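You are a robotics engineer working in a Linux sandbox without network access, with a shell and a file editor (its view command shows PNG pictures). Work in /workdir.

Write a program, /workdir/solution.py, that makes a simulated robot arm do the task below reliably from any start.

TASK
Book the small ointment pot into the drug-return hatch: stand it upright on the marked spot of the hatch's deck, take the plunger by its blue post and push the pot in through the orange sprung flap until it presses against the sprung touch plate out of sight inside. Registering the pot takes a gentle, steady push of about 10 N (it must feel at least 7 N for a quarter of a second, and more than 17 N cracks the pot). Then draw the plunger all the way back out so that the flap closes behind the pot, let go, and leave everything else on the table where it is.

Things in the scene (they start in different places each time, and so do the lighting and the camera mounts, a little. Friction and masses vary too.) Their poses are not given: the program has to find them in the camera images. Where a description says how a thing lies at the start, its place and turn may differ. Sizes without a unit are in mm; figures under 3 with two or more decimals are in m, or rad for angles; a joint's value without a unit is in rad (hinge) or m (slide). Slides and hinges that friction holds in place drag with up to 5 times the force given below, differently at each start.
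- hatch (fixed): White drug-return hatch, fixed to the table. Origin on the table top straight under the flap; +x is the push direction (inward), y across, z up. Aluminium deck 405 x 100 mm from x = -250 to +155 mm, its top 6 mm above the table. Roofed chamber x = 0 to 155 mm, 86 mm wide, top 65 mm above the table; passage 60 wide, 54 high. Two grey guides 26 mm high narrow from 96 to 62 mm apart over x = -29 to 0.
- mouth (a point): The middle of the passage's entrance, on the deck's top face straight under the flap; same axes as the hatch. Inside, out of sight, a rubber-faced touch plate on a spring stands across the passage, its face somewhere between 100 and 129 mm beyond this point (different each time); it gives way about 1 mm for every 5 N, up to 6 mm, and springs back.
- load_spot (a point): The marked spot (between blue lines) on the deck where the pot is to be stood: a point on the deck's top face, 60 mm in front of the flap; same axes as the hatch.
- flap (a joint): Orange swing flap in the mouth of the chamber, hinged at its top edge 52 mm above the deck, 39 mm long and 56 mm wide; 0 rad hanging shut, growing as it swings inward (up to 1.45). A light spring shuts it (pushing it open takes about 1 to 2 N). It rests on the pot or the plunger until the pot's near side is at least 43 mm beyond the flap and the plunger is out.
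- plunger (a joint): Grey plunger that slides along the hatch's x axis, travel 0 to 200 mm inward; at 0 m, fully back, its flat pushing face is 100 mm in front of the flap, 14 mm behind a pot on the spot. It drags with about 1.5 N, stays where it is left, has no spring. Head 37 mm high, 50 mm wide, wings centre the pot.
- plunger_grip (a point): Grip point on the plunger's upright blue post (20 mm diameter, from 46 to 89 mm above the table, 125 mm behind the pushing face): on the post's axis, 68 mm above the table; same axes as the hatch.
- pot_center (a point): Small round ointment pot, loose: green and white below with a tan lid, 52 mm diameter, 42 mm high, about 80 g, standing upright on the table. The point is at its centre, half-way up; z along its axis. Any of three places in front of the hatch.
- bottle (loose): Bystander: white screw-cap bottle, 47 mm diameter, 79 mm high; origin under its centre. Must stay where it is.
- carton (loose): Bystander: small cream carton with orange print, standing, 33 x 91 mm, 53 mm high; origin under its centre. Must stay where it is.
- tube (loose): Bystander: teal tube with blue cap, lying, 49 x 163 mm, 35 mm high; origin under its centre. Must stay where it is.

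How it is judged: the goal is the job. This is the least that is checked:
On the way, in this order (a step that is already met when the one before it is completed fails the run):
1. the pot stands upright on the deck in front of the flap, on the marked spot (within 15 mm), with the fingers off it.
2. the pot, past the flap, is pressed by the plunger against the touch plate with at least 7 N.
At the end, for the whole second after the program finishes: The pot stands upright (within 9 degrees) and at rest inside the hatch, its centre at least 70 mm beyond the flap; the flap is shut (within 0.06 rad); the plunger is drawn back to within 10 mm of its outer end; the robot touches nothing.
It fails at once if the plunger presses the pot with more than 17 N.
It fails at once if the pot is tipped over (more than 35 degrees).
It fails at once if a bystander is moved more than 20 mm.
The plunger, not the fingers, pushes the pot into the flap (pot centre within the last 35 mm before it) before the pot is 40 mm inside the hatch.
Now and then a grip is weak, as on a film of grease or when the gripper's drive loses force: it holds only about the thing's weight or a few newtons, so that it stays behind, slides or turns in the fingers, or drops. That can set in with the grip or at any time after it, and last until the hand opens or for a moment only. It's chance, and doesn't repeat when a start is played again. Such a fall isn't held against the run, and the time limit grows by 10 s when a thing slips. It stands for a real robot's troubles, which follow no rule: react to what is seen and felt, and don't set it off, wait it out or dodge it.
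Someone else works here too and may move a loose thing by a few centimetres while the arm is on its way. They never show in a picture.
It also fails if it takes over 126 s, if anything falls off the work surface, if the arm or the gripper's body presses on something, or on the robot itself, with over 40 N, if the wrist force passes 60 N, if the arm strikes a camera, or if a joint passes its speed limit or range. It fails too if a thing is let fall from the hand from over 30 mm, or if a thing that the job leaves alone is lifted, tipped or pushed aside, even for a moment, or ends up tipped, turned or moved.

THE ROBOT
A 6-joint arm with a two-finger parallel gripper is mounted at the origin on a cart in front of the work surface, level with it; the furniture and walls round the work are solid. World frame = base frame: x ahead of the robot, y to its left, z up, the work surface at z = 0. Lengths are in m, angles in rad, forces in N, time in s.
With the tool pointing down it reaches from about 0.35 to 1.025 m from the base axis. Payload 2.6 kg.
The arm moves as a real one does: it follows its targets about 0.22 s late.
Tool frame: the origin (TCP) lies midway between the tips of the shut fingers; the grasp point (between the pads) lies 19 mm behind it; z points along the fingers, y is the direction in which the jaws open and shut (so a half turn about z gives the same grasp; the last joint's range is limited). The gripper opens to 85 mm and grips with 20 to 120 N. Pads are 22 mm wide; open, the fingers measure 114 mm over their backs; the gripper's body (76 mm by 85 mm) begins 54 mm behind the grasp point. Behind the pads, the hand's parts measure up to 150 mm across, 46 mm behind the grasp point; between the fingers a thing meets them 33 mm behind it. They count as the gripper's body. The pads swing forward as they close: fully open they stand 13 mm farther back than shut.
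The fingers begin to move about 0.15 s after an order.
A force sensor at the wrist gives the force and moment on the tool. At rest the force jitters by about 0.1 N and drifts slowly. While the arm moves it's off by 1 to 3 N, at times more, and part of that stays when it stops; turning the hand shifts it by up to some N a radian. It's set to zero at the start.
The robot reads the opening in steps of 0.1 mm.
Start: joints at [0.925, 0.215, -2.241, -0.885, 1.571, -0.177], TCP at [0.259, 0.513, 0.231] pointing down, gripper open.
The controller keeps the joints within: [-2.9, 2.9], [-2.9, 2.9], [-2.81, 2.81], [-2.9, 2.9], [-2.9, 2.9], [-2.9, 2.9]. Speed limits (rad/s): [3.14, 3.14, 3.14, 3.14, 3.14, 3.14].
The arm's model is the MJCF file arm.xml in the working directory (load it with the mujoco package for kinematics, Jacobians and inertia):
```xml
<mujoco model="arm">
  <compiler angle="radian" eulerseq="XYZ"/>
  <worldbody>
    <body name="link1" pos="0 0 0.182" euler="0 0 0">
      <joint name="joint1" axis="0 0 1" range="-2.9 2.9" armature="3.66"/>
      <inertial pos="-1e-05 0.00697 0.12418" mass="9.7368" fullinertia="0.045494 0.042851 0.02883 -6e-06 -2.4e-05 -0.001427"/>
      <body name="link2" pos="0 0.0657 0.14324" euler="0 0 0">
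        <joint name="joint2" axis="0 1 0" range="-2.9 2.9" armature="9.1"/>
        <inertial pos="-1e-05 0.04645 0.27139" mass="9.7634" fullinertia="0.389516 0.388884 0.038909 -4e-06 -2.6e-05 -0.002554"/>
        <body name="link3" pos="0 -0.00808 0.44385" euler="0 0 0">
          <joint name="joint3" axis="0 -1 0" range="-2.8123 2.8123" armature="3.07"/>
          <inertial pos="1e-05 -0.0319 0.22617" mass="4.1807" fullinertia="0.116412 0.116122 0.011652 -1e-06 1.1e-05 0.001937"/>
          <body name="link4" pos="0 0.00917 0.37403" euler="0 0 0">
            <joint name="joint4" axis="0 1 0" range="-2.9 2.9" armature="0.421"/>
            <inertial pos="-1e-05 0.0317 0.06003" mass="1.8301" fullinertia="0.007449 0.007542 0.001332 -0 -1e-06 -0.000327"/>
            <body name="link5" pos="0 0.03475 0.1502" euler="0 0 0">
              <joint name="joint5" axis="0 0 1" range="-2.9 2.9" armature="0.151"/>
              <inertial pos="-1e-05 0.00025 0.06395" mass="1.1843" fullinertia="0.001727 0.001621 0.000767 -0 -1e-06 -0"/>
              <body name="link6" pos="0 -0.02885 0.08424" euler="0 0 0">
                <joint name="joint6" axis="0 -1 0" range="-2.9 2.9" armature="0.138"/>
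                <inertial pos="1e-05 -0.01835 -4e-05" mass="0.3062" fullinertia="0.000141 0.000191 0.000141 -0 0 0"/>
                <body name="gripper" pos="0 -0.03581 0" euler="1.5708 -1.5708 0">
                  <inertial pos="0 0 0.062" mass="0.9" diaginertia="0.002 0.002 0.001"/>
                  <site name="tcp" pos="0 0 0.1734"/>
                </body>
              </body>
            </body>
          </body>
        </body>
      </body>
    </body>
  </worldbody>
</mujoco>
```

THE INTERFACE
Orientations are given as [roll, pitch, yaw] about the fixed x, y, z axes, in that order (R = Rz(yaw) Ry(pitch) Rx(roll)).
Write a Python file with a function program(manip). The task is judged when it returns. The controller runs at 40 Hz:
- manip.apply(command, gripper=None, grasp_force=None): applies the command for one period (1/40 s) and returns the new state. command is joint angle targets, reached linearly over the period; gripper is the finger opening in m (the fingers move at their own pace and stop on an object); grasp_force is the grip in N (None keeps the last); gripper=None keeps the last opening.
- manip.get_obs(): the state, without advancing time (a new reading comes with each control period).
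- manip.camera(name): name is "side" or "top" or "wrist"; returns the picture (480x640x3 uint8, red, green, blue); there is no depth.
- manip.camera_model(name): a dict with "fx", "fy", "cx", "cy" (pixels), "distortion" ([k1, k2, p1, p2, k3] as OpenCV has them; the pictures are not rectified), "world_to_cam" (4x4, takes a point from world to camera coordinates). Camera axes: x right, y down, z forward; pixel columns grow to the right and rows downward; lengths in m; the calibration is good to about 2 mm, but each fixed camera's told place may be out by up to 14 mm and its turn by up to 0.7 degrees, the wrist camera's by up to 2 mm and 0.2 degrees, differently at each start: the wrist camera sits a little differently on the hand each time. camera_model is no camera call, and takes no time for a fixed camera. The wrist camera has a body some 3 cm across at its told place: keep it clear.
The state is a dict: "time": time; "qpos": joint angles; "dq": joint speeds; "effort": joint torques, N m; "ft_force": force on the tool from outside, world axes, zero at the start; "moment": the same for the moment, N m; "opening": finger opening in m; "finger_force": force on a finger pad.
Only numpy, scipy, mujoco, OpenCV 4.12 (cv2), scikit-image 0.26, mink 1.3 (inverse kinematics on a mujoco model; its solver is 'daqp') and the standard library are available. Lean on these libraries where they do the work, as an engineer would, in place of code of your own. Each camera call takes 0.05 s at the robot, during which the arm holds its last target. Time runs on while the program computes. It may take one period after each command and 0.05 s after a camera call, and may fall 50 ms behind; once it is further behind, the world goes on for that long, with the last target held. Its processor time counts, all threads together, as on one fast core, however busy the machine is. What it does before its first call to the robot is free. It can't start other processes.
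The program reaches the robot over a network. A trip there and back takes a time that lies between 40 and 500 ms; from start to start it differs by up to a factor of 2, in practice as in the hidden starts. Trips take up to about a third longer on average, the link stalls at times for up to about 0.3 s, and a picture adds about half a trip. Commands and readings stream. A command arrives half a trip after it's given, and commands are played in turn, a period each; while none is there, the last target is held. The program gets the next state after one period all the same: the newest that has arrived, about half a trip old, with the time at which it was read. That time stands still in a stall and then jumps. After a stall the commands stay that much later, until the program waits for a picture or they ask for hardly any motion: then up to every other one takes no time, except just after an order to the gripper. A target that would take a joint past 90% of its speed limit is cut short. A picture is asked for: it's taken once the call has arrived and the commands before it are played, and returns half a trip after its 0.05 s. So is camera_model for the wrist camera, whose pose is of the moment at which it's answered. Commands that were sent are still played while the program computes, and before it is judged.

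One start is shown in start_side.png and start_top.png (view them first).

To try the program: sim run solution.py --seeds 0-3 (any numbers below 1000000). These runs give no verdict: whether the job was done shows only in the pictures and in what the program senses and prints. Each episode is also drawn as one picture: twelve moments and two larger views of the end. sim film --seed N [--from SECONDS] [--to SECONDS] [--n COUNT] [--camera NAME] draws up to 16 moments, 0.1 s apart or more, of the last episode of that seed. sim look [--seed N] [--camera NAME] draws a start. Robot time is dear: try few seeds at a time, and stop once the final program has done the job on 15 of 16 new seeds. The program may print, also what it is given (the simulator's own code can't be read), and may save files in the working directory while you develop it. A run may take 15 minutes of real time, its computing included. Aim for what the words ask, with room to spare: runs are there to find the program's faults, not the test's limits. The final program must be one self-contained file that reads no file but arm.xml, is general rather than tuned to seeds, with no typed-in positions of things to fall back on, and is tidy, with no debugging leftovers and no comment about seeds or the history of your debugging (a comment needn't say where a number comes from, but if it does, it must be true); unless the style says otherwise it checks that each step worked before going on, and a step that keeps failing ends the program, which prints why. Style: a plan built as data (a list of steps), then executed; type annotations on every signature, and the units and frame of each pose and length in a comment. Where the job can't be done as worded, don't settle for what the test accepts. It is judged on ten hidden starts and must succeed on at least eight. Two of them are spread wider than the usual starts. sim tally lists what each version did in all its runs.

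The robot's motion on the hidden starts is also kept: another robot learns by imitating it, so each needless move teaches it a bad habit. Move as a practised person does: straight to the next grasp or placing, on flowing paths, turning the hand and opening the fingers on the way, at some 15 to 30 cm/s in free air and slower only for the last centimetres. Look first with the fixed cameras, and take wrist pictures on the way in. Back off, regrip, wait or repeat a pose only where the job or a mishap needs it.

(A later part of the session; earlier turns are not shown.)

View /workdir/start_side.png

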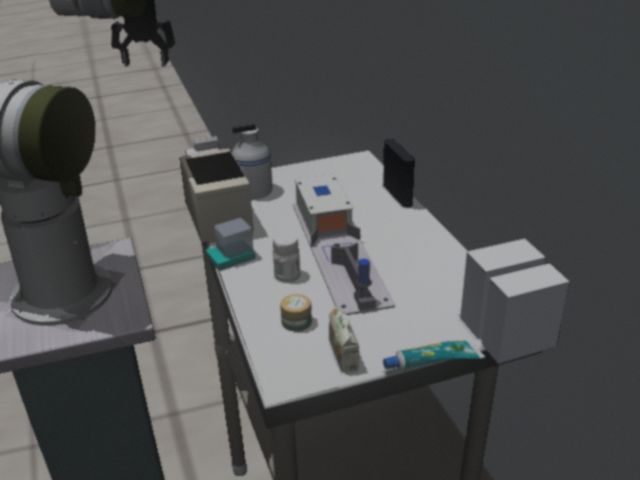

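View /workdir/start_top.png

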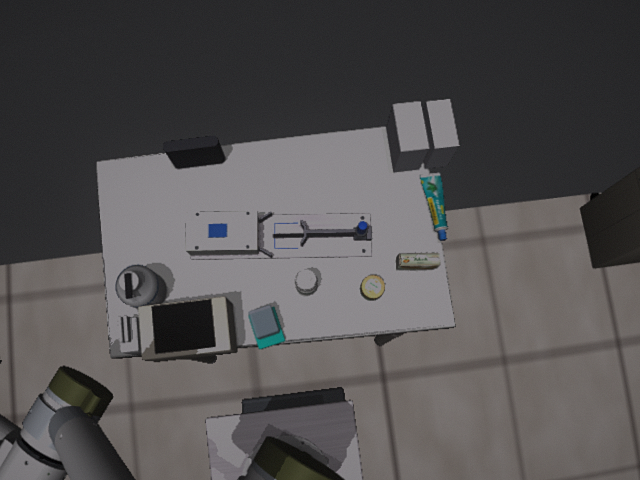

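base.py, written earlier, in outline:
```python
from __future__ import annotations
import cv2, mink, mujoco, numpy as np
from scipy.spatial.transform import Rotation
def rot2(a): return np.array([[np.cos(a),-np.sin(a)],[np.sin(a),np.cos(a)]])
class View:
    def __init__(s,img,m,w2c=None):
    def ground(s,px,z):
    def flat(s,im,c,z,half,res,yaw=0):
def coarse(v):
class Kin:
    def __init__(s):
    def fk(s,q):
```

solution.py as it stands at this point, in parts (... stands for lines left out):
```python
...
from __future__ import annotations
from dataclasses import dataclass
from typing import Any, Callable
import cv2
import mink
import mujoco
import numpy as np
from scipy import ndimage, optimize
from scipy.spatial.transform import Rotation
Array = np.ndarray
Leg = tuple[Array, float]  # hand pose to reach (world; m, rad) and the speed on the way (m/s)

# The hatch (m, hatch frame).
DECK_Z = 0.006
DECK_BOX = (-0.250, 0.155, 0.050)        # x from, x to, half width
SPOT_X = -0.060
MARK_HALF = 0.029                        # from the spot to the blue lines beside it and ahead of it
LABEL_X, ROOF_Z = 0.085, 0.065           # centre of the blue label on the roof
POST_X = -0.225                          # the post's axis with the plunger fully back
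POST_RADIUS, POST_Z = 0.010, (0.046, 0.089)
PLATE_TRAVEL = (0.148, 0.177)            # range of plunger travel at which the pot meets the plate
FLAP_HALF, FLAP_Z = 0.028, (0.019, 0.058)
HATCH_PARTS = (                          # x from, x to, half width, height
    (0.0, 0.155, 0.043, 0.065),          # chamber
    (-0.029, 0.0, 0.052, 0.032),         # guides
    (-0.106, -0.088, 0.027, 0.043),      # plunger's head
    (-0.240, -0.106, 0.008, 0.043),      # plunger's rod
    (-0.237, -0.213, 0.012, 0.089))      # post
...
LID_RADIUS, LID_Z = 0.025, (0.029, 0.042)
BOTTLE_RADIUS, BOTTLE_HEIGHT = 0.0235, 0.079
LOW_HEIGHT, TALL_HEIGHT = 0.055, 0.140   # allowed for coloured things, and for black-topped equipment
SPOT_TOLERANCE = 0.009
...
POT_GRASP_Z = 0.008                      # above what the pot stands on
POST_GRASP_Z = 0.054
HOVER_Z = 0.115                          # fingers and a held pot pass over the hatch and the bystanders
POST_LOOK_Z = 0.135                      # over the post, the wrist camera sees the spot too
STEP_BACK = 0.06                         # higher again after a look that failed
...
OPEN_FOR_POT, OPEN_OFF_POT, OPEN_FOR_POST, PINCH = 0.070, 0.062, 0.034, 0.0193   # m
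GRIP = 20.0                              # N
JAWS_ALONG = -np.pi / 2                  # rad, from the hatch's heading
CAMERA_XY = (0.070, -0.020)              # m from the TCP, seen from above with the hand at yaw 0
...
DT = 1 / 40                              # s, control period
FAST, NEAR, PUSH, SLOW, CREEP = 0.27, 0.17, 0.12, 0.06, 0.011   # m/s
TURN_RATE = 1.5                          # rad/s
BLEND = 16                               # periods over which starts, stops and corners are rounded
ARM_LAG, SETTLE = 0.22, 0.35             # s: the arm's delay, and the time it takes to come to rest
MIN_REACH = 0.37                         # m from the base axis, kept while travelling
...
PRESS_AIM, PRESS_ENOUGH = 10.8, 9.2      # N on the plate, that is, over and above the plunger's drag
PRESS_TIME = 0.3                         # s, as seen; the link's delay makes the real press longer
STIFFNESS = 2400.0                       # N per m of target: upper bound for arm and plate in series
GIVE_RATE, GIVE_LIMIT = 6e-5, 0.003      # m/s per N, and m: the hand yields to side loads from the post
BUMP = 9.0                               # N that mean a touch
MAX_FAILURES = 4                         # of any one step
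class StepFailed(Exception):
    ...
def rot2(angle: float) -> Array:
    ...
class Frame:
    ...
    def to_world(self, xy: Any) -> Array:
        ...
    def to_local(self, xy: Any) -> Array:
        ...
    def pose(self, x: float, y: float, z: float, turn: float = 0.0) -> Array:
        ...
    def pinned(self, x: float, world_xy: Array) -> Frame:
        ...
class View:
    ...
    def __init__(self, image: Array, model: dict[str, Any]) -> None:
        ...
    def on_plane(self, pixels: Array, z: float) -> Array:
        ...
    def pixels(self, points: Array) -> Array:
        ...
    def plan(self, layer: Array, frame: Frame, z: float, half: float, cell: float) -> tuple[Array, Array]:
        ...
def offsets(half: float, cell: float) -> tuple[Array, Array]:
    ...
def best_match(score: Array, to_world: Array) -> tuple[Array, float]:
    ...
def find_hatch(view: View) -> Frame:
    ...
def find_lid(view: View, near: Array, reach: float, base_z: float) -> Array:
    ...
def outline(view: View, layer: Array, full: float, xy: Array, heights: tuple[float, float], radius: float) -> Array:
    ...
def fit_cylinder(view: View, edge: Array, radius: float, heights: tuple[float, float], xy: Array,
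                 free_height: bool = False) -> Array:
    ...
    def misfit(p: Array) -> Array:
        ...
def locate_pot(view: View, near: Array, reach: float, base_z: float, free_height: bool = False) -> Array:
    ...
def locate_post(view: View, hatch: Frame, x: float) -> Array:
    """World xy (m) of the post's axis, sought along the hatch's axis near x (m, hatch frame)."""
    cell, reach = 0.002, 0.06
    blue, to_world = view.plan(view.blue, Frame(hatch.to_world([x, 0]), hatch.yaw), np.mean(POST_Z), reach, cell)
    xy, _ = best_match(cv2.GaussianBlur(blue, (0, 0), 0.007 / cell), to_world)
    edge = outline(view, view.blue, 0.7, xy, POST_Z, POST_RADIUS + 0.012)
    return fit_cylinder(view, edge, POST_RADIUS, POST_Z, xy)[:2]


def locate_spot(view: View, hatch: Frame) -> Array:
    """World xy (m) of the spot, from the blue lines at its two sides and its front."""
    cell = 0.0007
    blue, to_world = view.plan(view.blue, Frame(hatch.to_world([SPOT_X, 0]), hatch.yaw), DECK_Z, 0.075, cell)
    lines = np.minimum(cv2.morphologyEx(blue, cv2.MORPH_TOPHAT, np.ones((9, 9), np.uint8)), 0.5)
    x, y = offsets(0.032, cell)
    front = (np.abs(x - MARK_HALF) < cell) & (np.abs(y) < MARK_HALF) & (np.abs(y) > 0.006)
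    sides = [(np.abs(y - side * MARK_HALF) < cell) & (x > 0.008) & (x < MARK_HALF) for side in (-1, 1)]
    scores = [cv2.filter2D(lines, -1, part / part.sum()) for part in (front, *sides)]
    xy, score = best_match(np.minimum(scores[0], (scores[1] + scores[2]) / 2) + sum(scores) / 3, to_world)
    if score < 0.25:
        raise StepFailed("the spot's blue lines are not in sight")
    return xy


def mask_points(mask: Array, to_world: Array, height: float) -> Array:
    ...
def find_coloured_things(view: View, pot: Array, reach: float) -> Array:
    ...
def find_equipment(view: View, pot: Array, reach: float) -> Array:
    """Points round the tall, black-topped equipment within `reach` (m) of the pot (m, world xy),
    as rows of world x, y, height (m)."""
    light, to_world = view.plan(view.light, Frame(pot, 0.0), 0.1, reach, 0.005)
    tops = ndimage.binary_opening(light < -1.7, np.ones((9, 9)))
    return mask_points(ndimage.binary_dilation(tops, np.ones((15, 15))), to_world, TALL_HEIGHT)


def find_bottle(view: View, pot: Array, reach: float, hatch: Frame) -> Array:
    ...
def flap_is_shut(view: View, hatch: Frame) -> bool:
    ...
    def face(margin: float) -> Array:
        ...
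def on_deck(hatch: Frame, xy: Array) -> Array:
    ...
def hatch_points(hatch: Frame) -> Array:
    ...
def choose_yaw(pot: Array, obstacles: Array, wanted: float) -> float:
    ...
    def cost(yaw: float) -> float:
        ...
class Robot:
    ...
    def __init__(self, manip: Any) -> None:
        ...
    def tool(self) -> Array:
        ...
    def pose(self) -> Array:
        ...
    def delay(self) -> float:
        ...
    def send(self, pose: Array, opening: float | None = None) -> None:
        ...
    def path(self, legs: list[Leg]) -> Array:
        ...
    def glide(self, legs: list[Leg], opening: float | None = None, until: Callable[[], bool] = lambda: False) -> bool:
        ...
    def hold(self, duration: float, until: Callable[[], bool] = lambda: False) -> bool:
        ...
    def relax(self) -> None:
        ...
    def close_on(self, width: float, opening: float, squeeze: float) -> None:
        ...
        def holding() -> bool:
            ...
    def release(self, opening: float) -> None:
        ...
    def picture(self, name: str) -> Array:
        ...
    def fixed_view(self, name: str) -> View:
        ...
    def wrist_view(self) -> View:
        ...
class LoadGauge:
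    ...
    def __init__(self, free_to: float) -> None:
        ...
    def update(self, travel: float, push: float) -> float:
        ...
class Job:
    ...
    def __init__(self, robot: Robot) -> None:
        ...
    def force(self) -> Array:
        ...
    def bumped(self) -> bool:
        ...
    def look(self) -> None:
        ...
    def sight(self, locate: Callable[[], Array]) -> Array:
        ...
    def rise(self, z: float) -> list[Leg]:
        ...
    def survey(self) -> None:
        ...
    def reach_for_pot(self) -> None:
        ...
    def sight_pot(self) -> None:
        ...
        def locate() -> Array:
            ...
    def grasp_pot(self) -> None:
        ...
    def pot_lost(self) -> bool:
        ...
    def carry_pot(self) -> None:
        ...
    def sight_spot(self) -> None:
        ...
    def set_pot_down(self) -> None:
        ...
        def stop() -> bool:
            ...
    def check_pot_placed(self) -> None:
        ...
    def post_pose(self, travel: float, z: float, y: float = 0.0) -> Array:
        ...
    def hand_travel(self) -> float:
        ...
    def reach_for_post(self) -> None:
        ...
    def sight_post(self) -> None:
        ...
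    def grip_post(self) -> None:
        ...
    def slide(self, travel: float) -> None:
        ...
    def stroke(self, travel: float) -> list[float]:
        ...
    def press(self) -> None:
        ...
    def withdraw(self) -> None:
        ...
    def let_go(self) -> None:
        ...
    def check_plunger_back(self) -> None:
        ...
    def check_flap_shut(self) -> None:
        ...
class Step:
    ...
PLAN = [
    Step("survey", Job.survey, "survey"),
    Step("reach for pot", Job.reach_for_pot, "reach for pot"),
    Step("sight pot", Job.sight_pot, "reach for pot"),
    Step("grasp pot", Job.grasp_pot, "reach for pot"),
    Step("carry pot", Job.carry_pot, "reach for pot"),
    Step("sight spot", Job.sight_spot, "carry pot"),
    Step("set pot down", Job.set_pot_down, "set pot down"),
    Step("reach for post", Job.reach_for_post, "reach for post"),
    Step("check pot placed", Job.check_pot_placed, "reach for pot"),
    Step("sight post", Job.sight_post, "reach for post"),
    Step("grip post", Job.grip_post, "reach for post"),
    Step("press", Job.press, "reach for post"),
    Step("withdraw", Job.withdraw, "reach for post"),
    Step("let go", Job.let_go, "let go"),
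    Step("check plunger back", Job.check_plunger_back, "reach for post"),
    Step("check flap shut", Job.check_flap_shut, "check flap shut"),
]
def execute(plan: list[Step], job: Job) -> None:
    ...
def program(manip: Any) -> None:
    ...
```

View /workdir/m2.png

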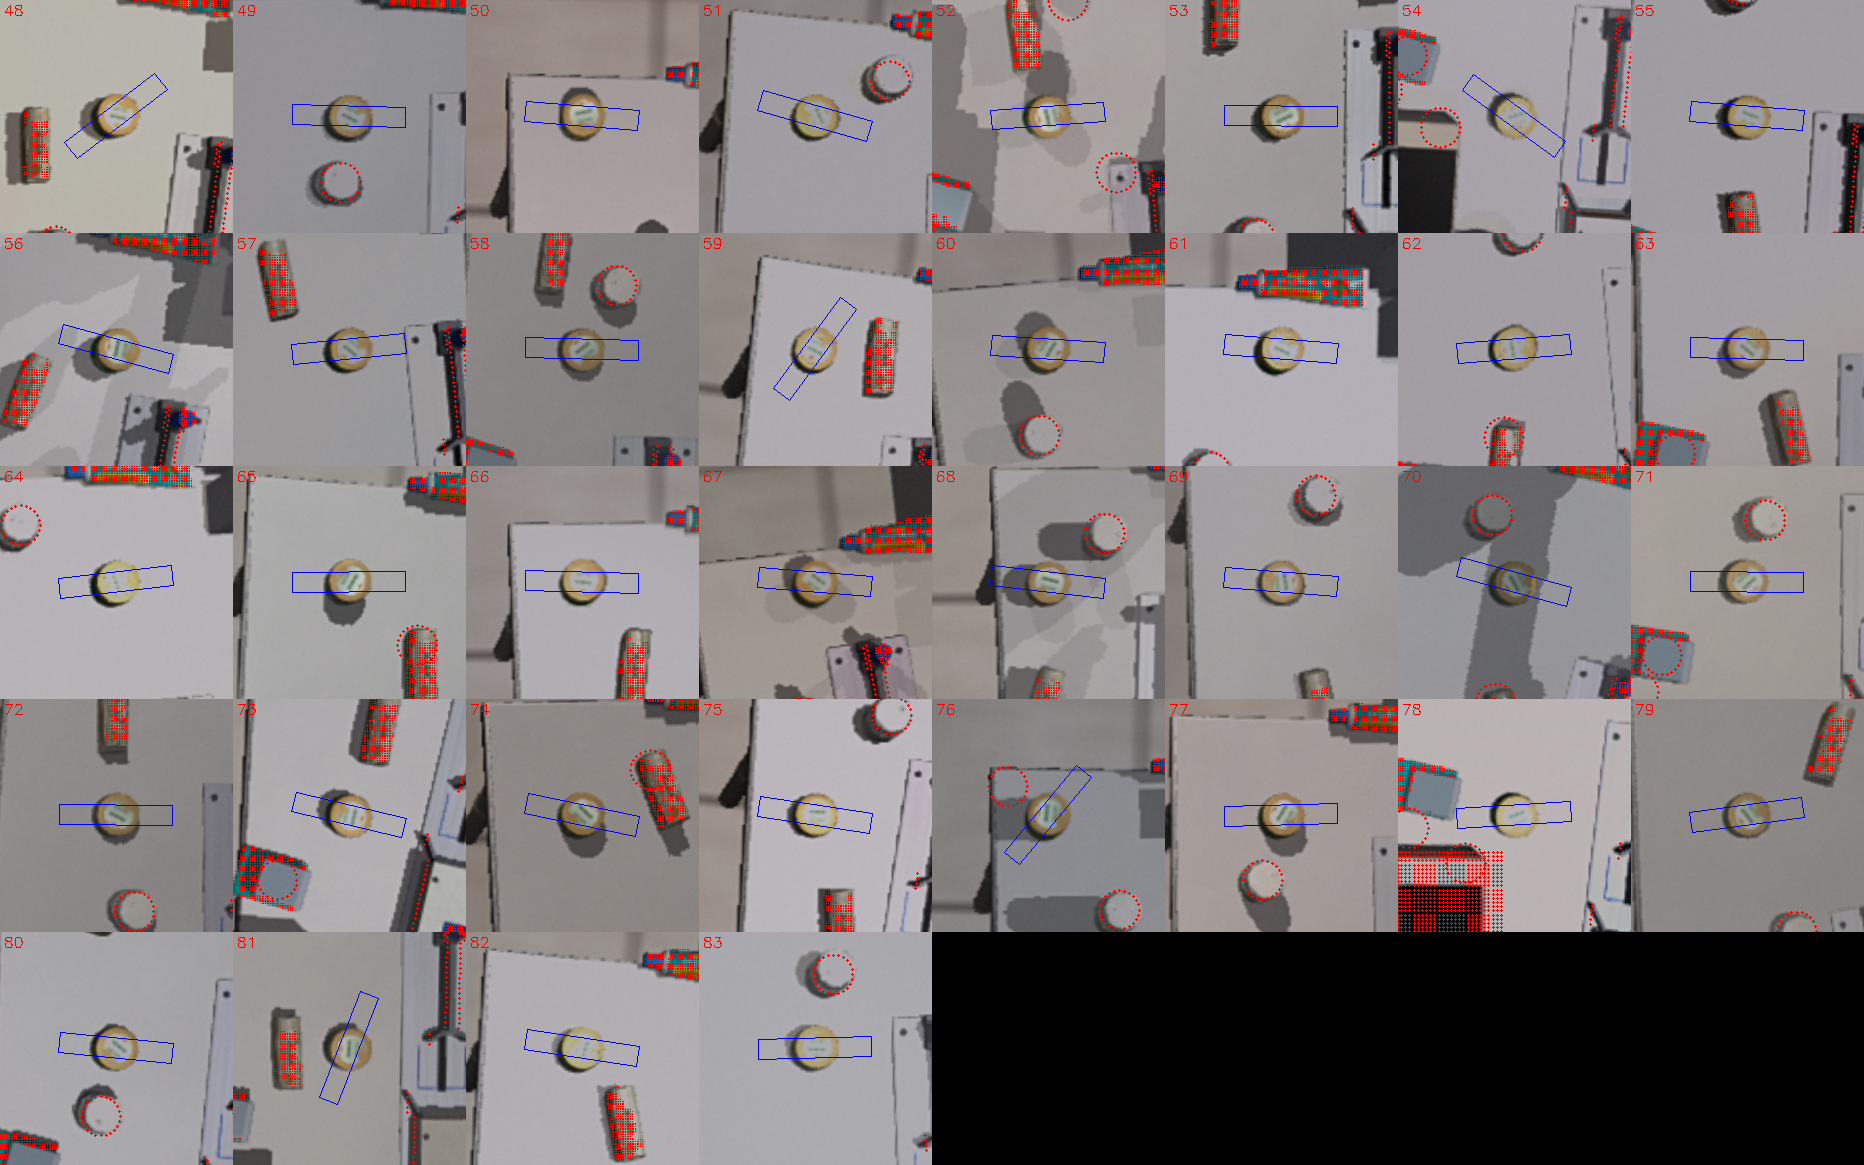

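```bash
cd /workdir; sed -i 's/binary_opening(light < -1.7, /binary_opening(light < np.percentile(view.light[::4, ::4], 0.5) + 0.45, /' solution.py
cat > t9.py <<'E'
import solution as S, cv2, numpy as np, glob, pickle
from solution import *
from base import Kin
k=Kin(); ol=S.outline; E=[]
def spy(*a): E.append(ol(*a)); return E[-1]
S.outline=spy
o=[]
def show(v,h,x):
    p=locate_post(v,h,x); print(h.to_local(p)); e=E[-1]; c=e.mean(0).astype(int)
    im=cv2.cvtColor((np.clip(v.blue/1.5,0,1)*255).astype(np.uint8),cv2.COLOR_GRAY2RGB); im2=v.im.copy()
    for q in e.astype(int): im2[q[1],q[0]]=(255,0,0)
    for z in POST_Z:
        for q in v.pixels(np.array([[p[0]+.01*np.cos(a),p[1]+.01*np.sin(a),z] for a in np.arange(0,6.3,.2)])).round().astype(int): im2[q[1],q[0]]=(0,255,0)
    o.append(cv2.resize(np.vstack([i[c[1]-50:c[1]+50,c[0]-35:c[0]+35] for i in(im,im2)]),None,fx=3,fy=3,interpolation=0))
for f in sorted(glob.glob('data/ex*')):
    d=pickle.load(open(f,'rb')); h=find_hatch(View(d['top'],d['top_m'])); p=d['pics'][2]; v=View(p[0],p[1]); v.im=p[0]; show(v,h,POST_X)
for f in sorted(glob.glob('data/run_186*')):
    d=pickle.load(open(f,'rb')); h=Frame(*d['hatch']); m=d['models']; t2c=m['wrist']['world_to_cam']@k.fk(m['wrist_obs']['qpos'])
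    for n,im,ob in d['pics'][3:5]:
        v=View(im,{**m['wrist'],'world_to_cam':t2c@np.linalg.inv(k.fk(ob['qpos']))}); v.im=im; show(v,h,POST_X)
cv2.imwrite('m.png',np.hstack(o)[...,::-1])
E
python t9.py
```

View /workdir/m.png

```text
[-0.22915326  0.00716716]
[-0.24349109 -0.00814544]
[-0.23047818  0.01246159]
[-2.24999968e-01  1.01248353e-07]
[-0.22452957  0.00082555]
[-2.24999991e-01  2.88356738e-08]
[-0.22491016 -0.00160521]
[-2.24972010e-01 -1.33178537e-05]
[-0.22525357  0.00096211]
```

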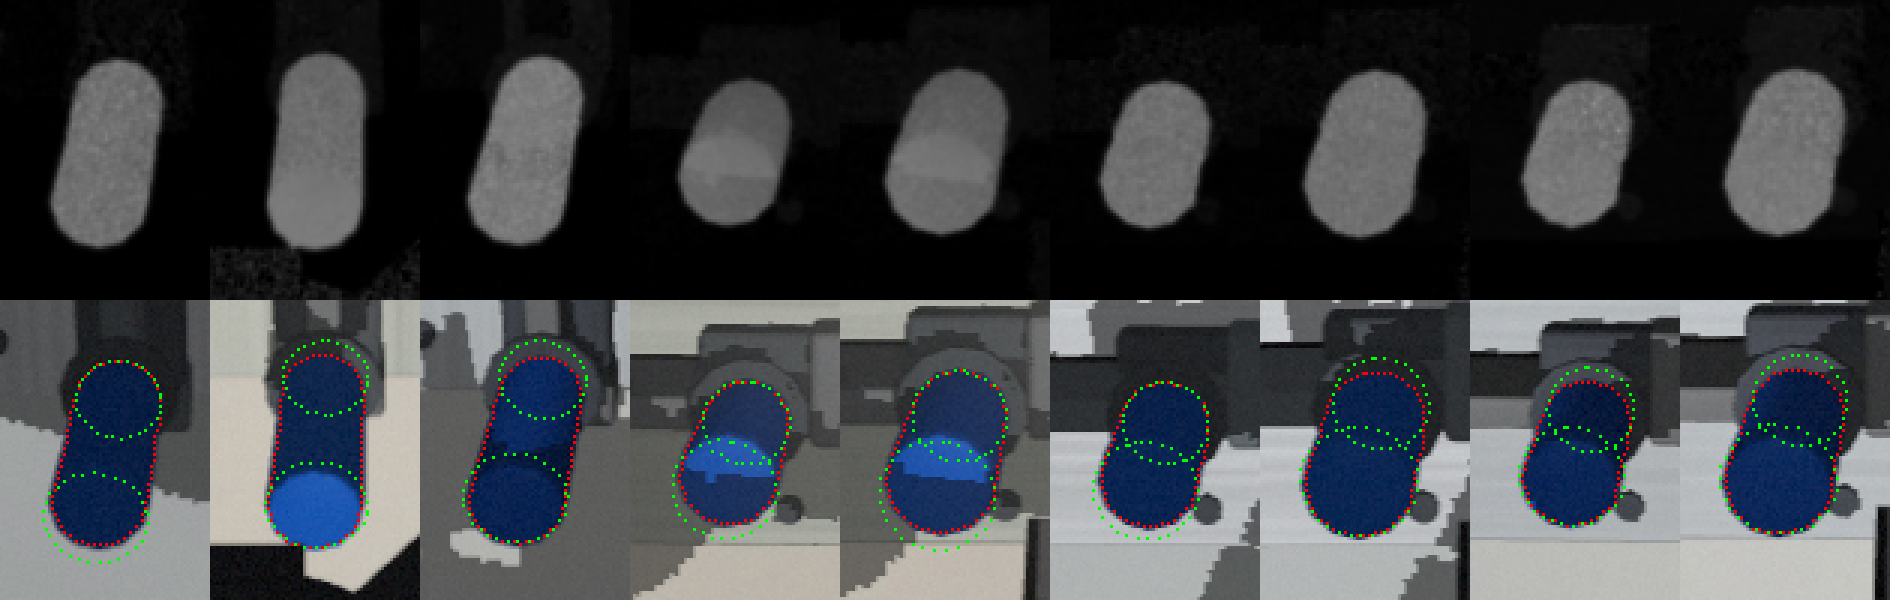

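```bash
cd /workdir; cat >> t9.py <<'E'
print()
V=[]
def show(v,h,x):
    p=locate_post(v,h,x); e=E[-1]
    def mis(p):
        lo,hi=v.on_plane(e,p[2]),v.on_plane(e,.089); r=hi-lo; s=np.clip(((p[:2]-lo)*r).sum(1)/(r*r).sum(1),0,1)
        return np.linalg.norm(lo+s[:,None]*r-p[:2],axis=1)-p[3]
    f=optimize.least_squares(mis,[*p,.05,.01],x_scale=.001); print(h.to_local(f.x[:2]),f.x[2:],f.fun.std())
for f in sorted(glob.glob('data/ex*')):
    d=pickle.load(open(f,'rb')); h=find_hatch(View(d['top'],d['top_m'])); p=d['pics'][2]; v=View(p[0],p[1]); show(v,h,POST_X)
for f in sorted(glob.glob('data/run_186*')):
    d=pickle.load(open(f,'rb')); h=Frame(*d['hatch']); m=d['models']; t2c=m['wrist']['world_to_cam']@k.fk(m['wrist_obs']['qpos'])
    for n,im,ob in d['pics'][3:5]:
        v=View(im,{**m['wrist'],'world_to_cam':t2c@np.linalg.inv(k.fk(ob['qpos']))}); show(v,h,POST_X)
    print('flap',flap_is_shut(View(d['pics'][5][1],m['side']),h))
    n,im,ob=d['pics'][2]; T=k.fk(ob['qpos']); v=View(im,{**m['wrist'],'world_to_cam':t2c@np.linalg.inv(T)}); print(locate_pot(v,T[:2,3],.02,T[2,3]-.008,True)-T[:3,3])
E
python t9.py | tail -16
```

```text

[-0.22576442  0.00637698] [0.05064219 0.00919237] 0.00030694806475974545
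[-0.2442491  -0.00773842] [0.0496314  0.00910643] 0.0002172632222047051
[-0.23136203  0.01229838] [0.05029741 0.00911203] 0.00019589467179596123
[-0.2258143  -0.00249407] [0.05259242 0.00924545] 0.00018311339646509837
[-0.22525065 -0.00174025] [0.052637   0.00929191] 0.00017115568998885006
flap True
[-0.00033272  0.00143865 -0.00724105]
[-0.22572533 -0.00224794] [0.05243426 0.00937356] 0.00027223346109892194
[-0.22486142 -0.00126547] [0.05282489 0.00943028] 0.00028387885398435133
flap True
[ 0.00185767  0.00037458 -0.00709979]
[-0.22477991  0.00047467] [0.05246594 0.00929544] 0.00028648827441403907
[-0.22522257  0.00147249] [0.05221274 0.00929787] 0.0002447119868907238
flap True
[ 0.00151752 -0.00018306 -0.00765987]
```

```bash
cd /workdir; python - <<'E'
s=open('/workdir/solution.py').read()
def rep(a,b):
    global s
    assert s.count(a)==1,(a,s.count(a)); s=s.replace(a,b)
rep("POST_RADIUS, POST_Z = 0.010, (0.046, 0.089)","POST_RADIUS, POST_Z = 0.010, (0.052, 0.089)   # the blue part that shows above its collar")
rep("    return fit_cylinder(view, edge, POST_RADIUS, POST_Z, xy)[:2]","    return fit_cylinder(view, edge, POST_RADIUS - 0.0006, POST_Z, xy)[:2]  # outline pixels lie just inside it")
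rep("MARK_HALF = 0.029                        # from the spot to the blue lines beside it and ahead of it","MARK_FRONT, MARK_SIDE = 0.026, 0.029     # from the spot to the blue lines ahead of it and beside it")
rep("np.abs(x - MARK_HALF)","np.abs(x - MARK_FRONT)"); rep("(x < MARK_HALF)","(x < MARK_FRONT)"); rep("(x > 0.008)","(x > 0.006)")
s=s.replace("MARK_HALF","MARK_SIDE")
open('/workdir/solution.py','w').write(s)
E
cat solution.py rec.py > dev.py; sim run dev.py --seeds 2-5
```

```text
seed 2: ran (38.58 s, 0.07 s of it while the program computed)
  peaks (forces smoothed over 0.04 s; joint_speed as a share of its limit): {'wrist_N': 40.18, 'joint_speed': 0.4}; upsets: ['pot was moved 19 mm at 4.6 s']
  printed:
      0.2 survey (array([ 0.3437, -0.2769,  0.    ]), np.float64(0.74), Frame(origin=array([0.6254, 0.0318]), yaw=np.float64(1.4416873127303567)))
      4.5 sight pot (array([ 0.3503, -0.2903,  0.    ]), np.float64(0.39))
      10.8 sight spot [ 0.     -0.0015 -0.0074]
      15.4 check pot placed [-0.0627 -0.0009]
      15.4 grip post (np.float64(0.0004460001516280454), 0.6736366666666668)
    'press' failed at 18.9 s: the post forced the fingers apart. Resuming at 'reach for post'.
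      20.7 check pot placed [-0.0617 -0.0016]
      20.7 grip post (np.float64(0.0021754653260009083), 0.6736366666666668)
    Pot registered: 10.4 N on the plate at 170 mm of travel.
      30.6 withdraw 0.0021299861898262107
      34.6 check plunger back 0.002152324290438823
    Done: the pot is booked in, the plunger is back and the flap is shut.
    data/run_19117693918.pkl
seed 3: ran (27.71 s, 0.07 s of it while the program computed)
  peaks (forces smoothed over 0.04 s; joint_speed as a share of its limit): {'wrist_N': 29.4, 'joint_speed': 0.4}; upsets: ['pot was moved 25 mm at 3.6 s']
  printed:
      0.1 survey (array([ 0.3249, -0.3036,  0.    ]), np.float64(1.6), Frame(origin=array([0.6275, 0.0897]), yaw=np.float64(1.6001563878588718)))
      4.2 sight pot (array([ 0.3123, -0.2701,  0.    ]), np.float64(1.6))
      10.2 sight spot [ 0.0013 -0.0013 -0.0067]
      14.4 check pot placed [-0.0619 -0.0014]
      14.4 grip post (np.float64(0.0010249289027274844), 0.4851133333333336)
    Pot registered: 9.7 N on the plate at 155 mm of travel.
      21.2 withdraw 0.001181171910515727
      24.4 check plunger back 0.0013551216446665293
    Done: the pot is booked in, the plunger is back and the flap is shut.
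    data/run_19108465509.pkl
seed 4: ran (28.12 s, 0.07 s of it while the program computed)
  peaks (forces smoothed over 0.04 s; joint_speed as a share of its limit): {'wrist_N': 37.63, 'joint_speed': 0.39}
  printed:
      0.1 survey (array([ 0.4106, -0.176 ,  0.    ]), np.float64(1.43), Frame(origin=array([0.5851, 0.0337]), yaw=np.float64(1.4324539610596063)))
      3.8 sight pot (array([ 0.4265, -0.18  ,  0.    ]), np.float64(1.43))
      8.9 sight spot [ 0.0006 -0.0012 -0.009 ]
      13.1 check pot placed [-0.0644 -0.002 ]
      13.1 grip post (np.float64(0.0009074410401256339), 0.5203033333333337)
    Pot registered: 10.3 N on the plate at 170 mm of travel.
      21.5 withdraw 0.001466856480432377
      24.8 check plunger back 0.0015537996315696245
    Done: the pot is booked in, the plunger is back and the flap is shut.
    data/run_19107364219.pkl
seed 5: ran (27.47 s, 0.07 s of it while the program computed)
  peaks (forces smoothed over 0.04 s; joint_speed as a share of its limit): {'wrist_N': 31.24, 'joint_speed': 0.39}
  printed:
      0.1 survey (array([ 0.3395, -0.3524,  0.    ]), np.float64(1.5), Frame(origin=array([0.5877, 0.1543]), yaw=np.float64(1.4956002869243266)))
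      4.5 sight pot (array([ 0.3464, -0.355 ,  0.    ]), np.float64(1.5))
      10.6 sight spot [ 0.0011 -0.0017 -0.0083]
      14.8 check pot placed [-0.0653 -0.003 ]
      14.8 grip post (np.float64(0.00023292303380761936), 0.49473500000000004)
    Pot registered: 9.6 N on the plate at 154 mm of travel.
      21.1 withdraw 0.0012089436388822705
      24.1 check plunger back 0.0013321423039907299
    Done: the pot is booked in, the plunger is back and the flap is shut.
    data/run_19109462614.pkl
seed 2 drawn, picture: /workdir/pics/film_21_2.png
seed 3 drawn, picture: /workdir/pics/film_21_3.png
seed 4 drawn, picture: /workdir/pics/film_21_4.png
seed 5 drawn, picture: /workdir/pics/film_21_5.png
4 run
```

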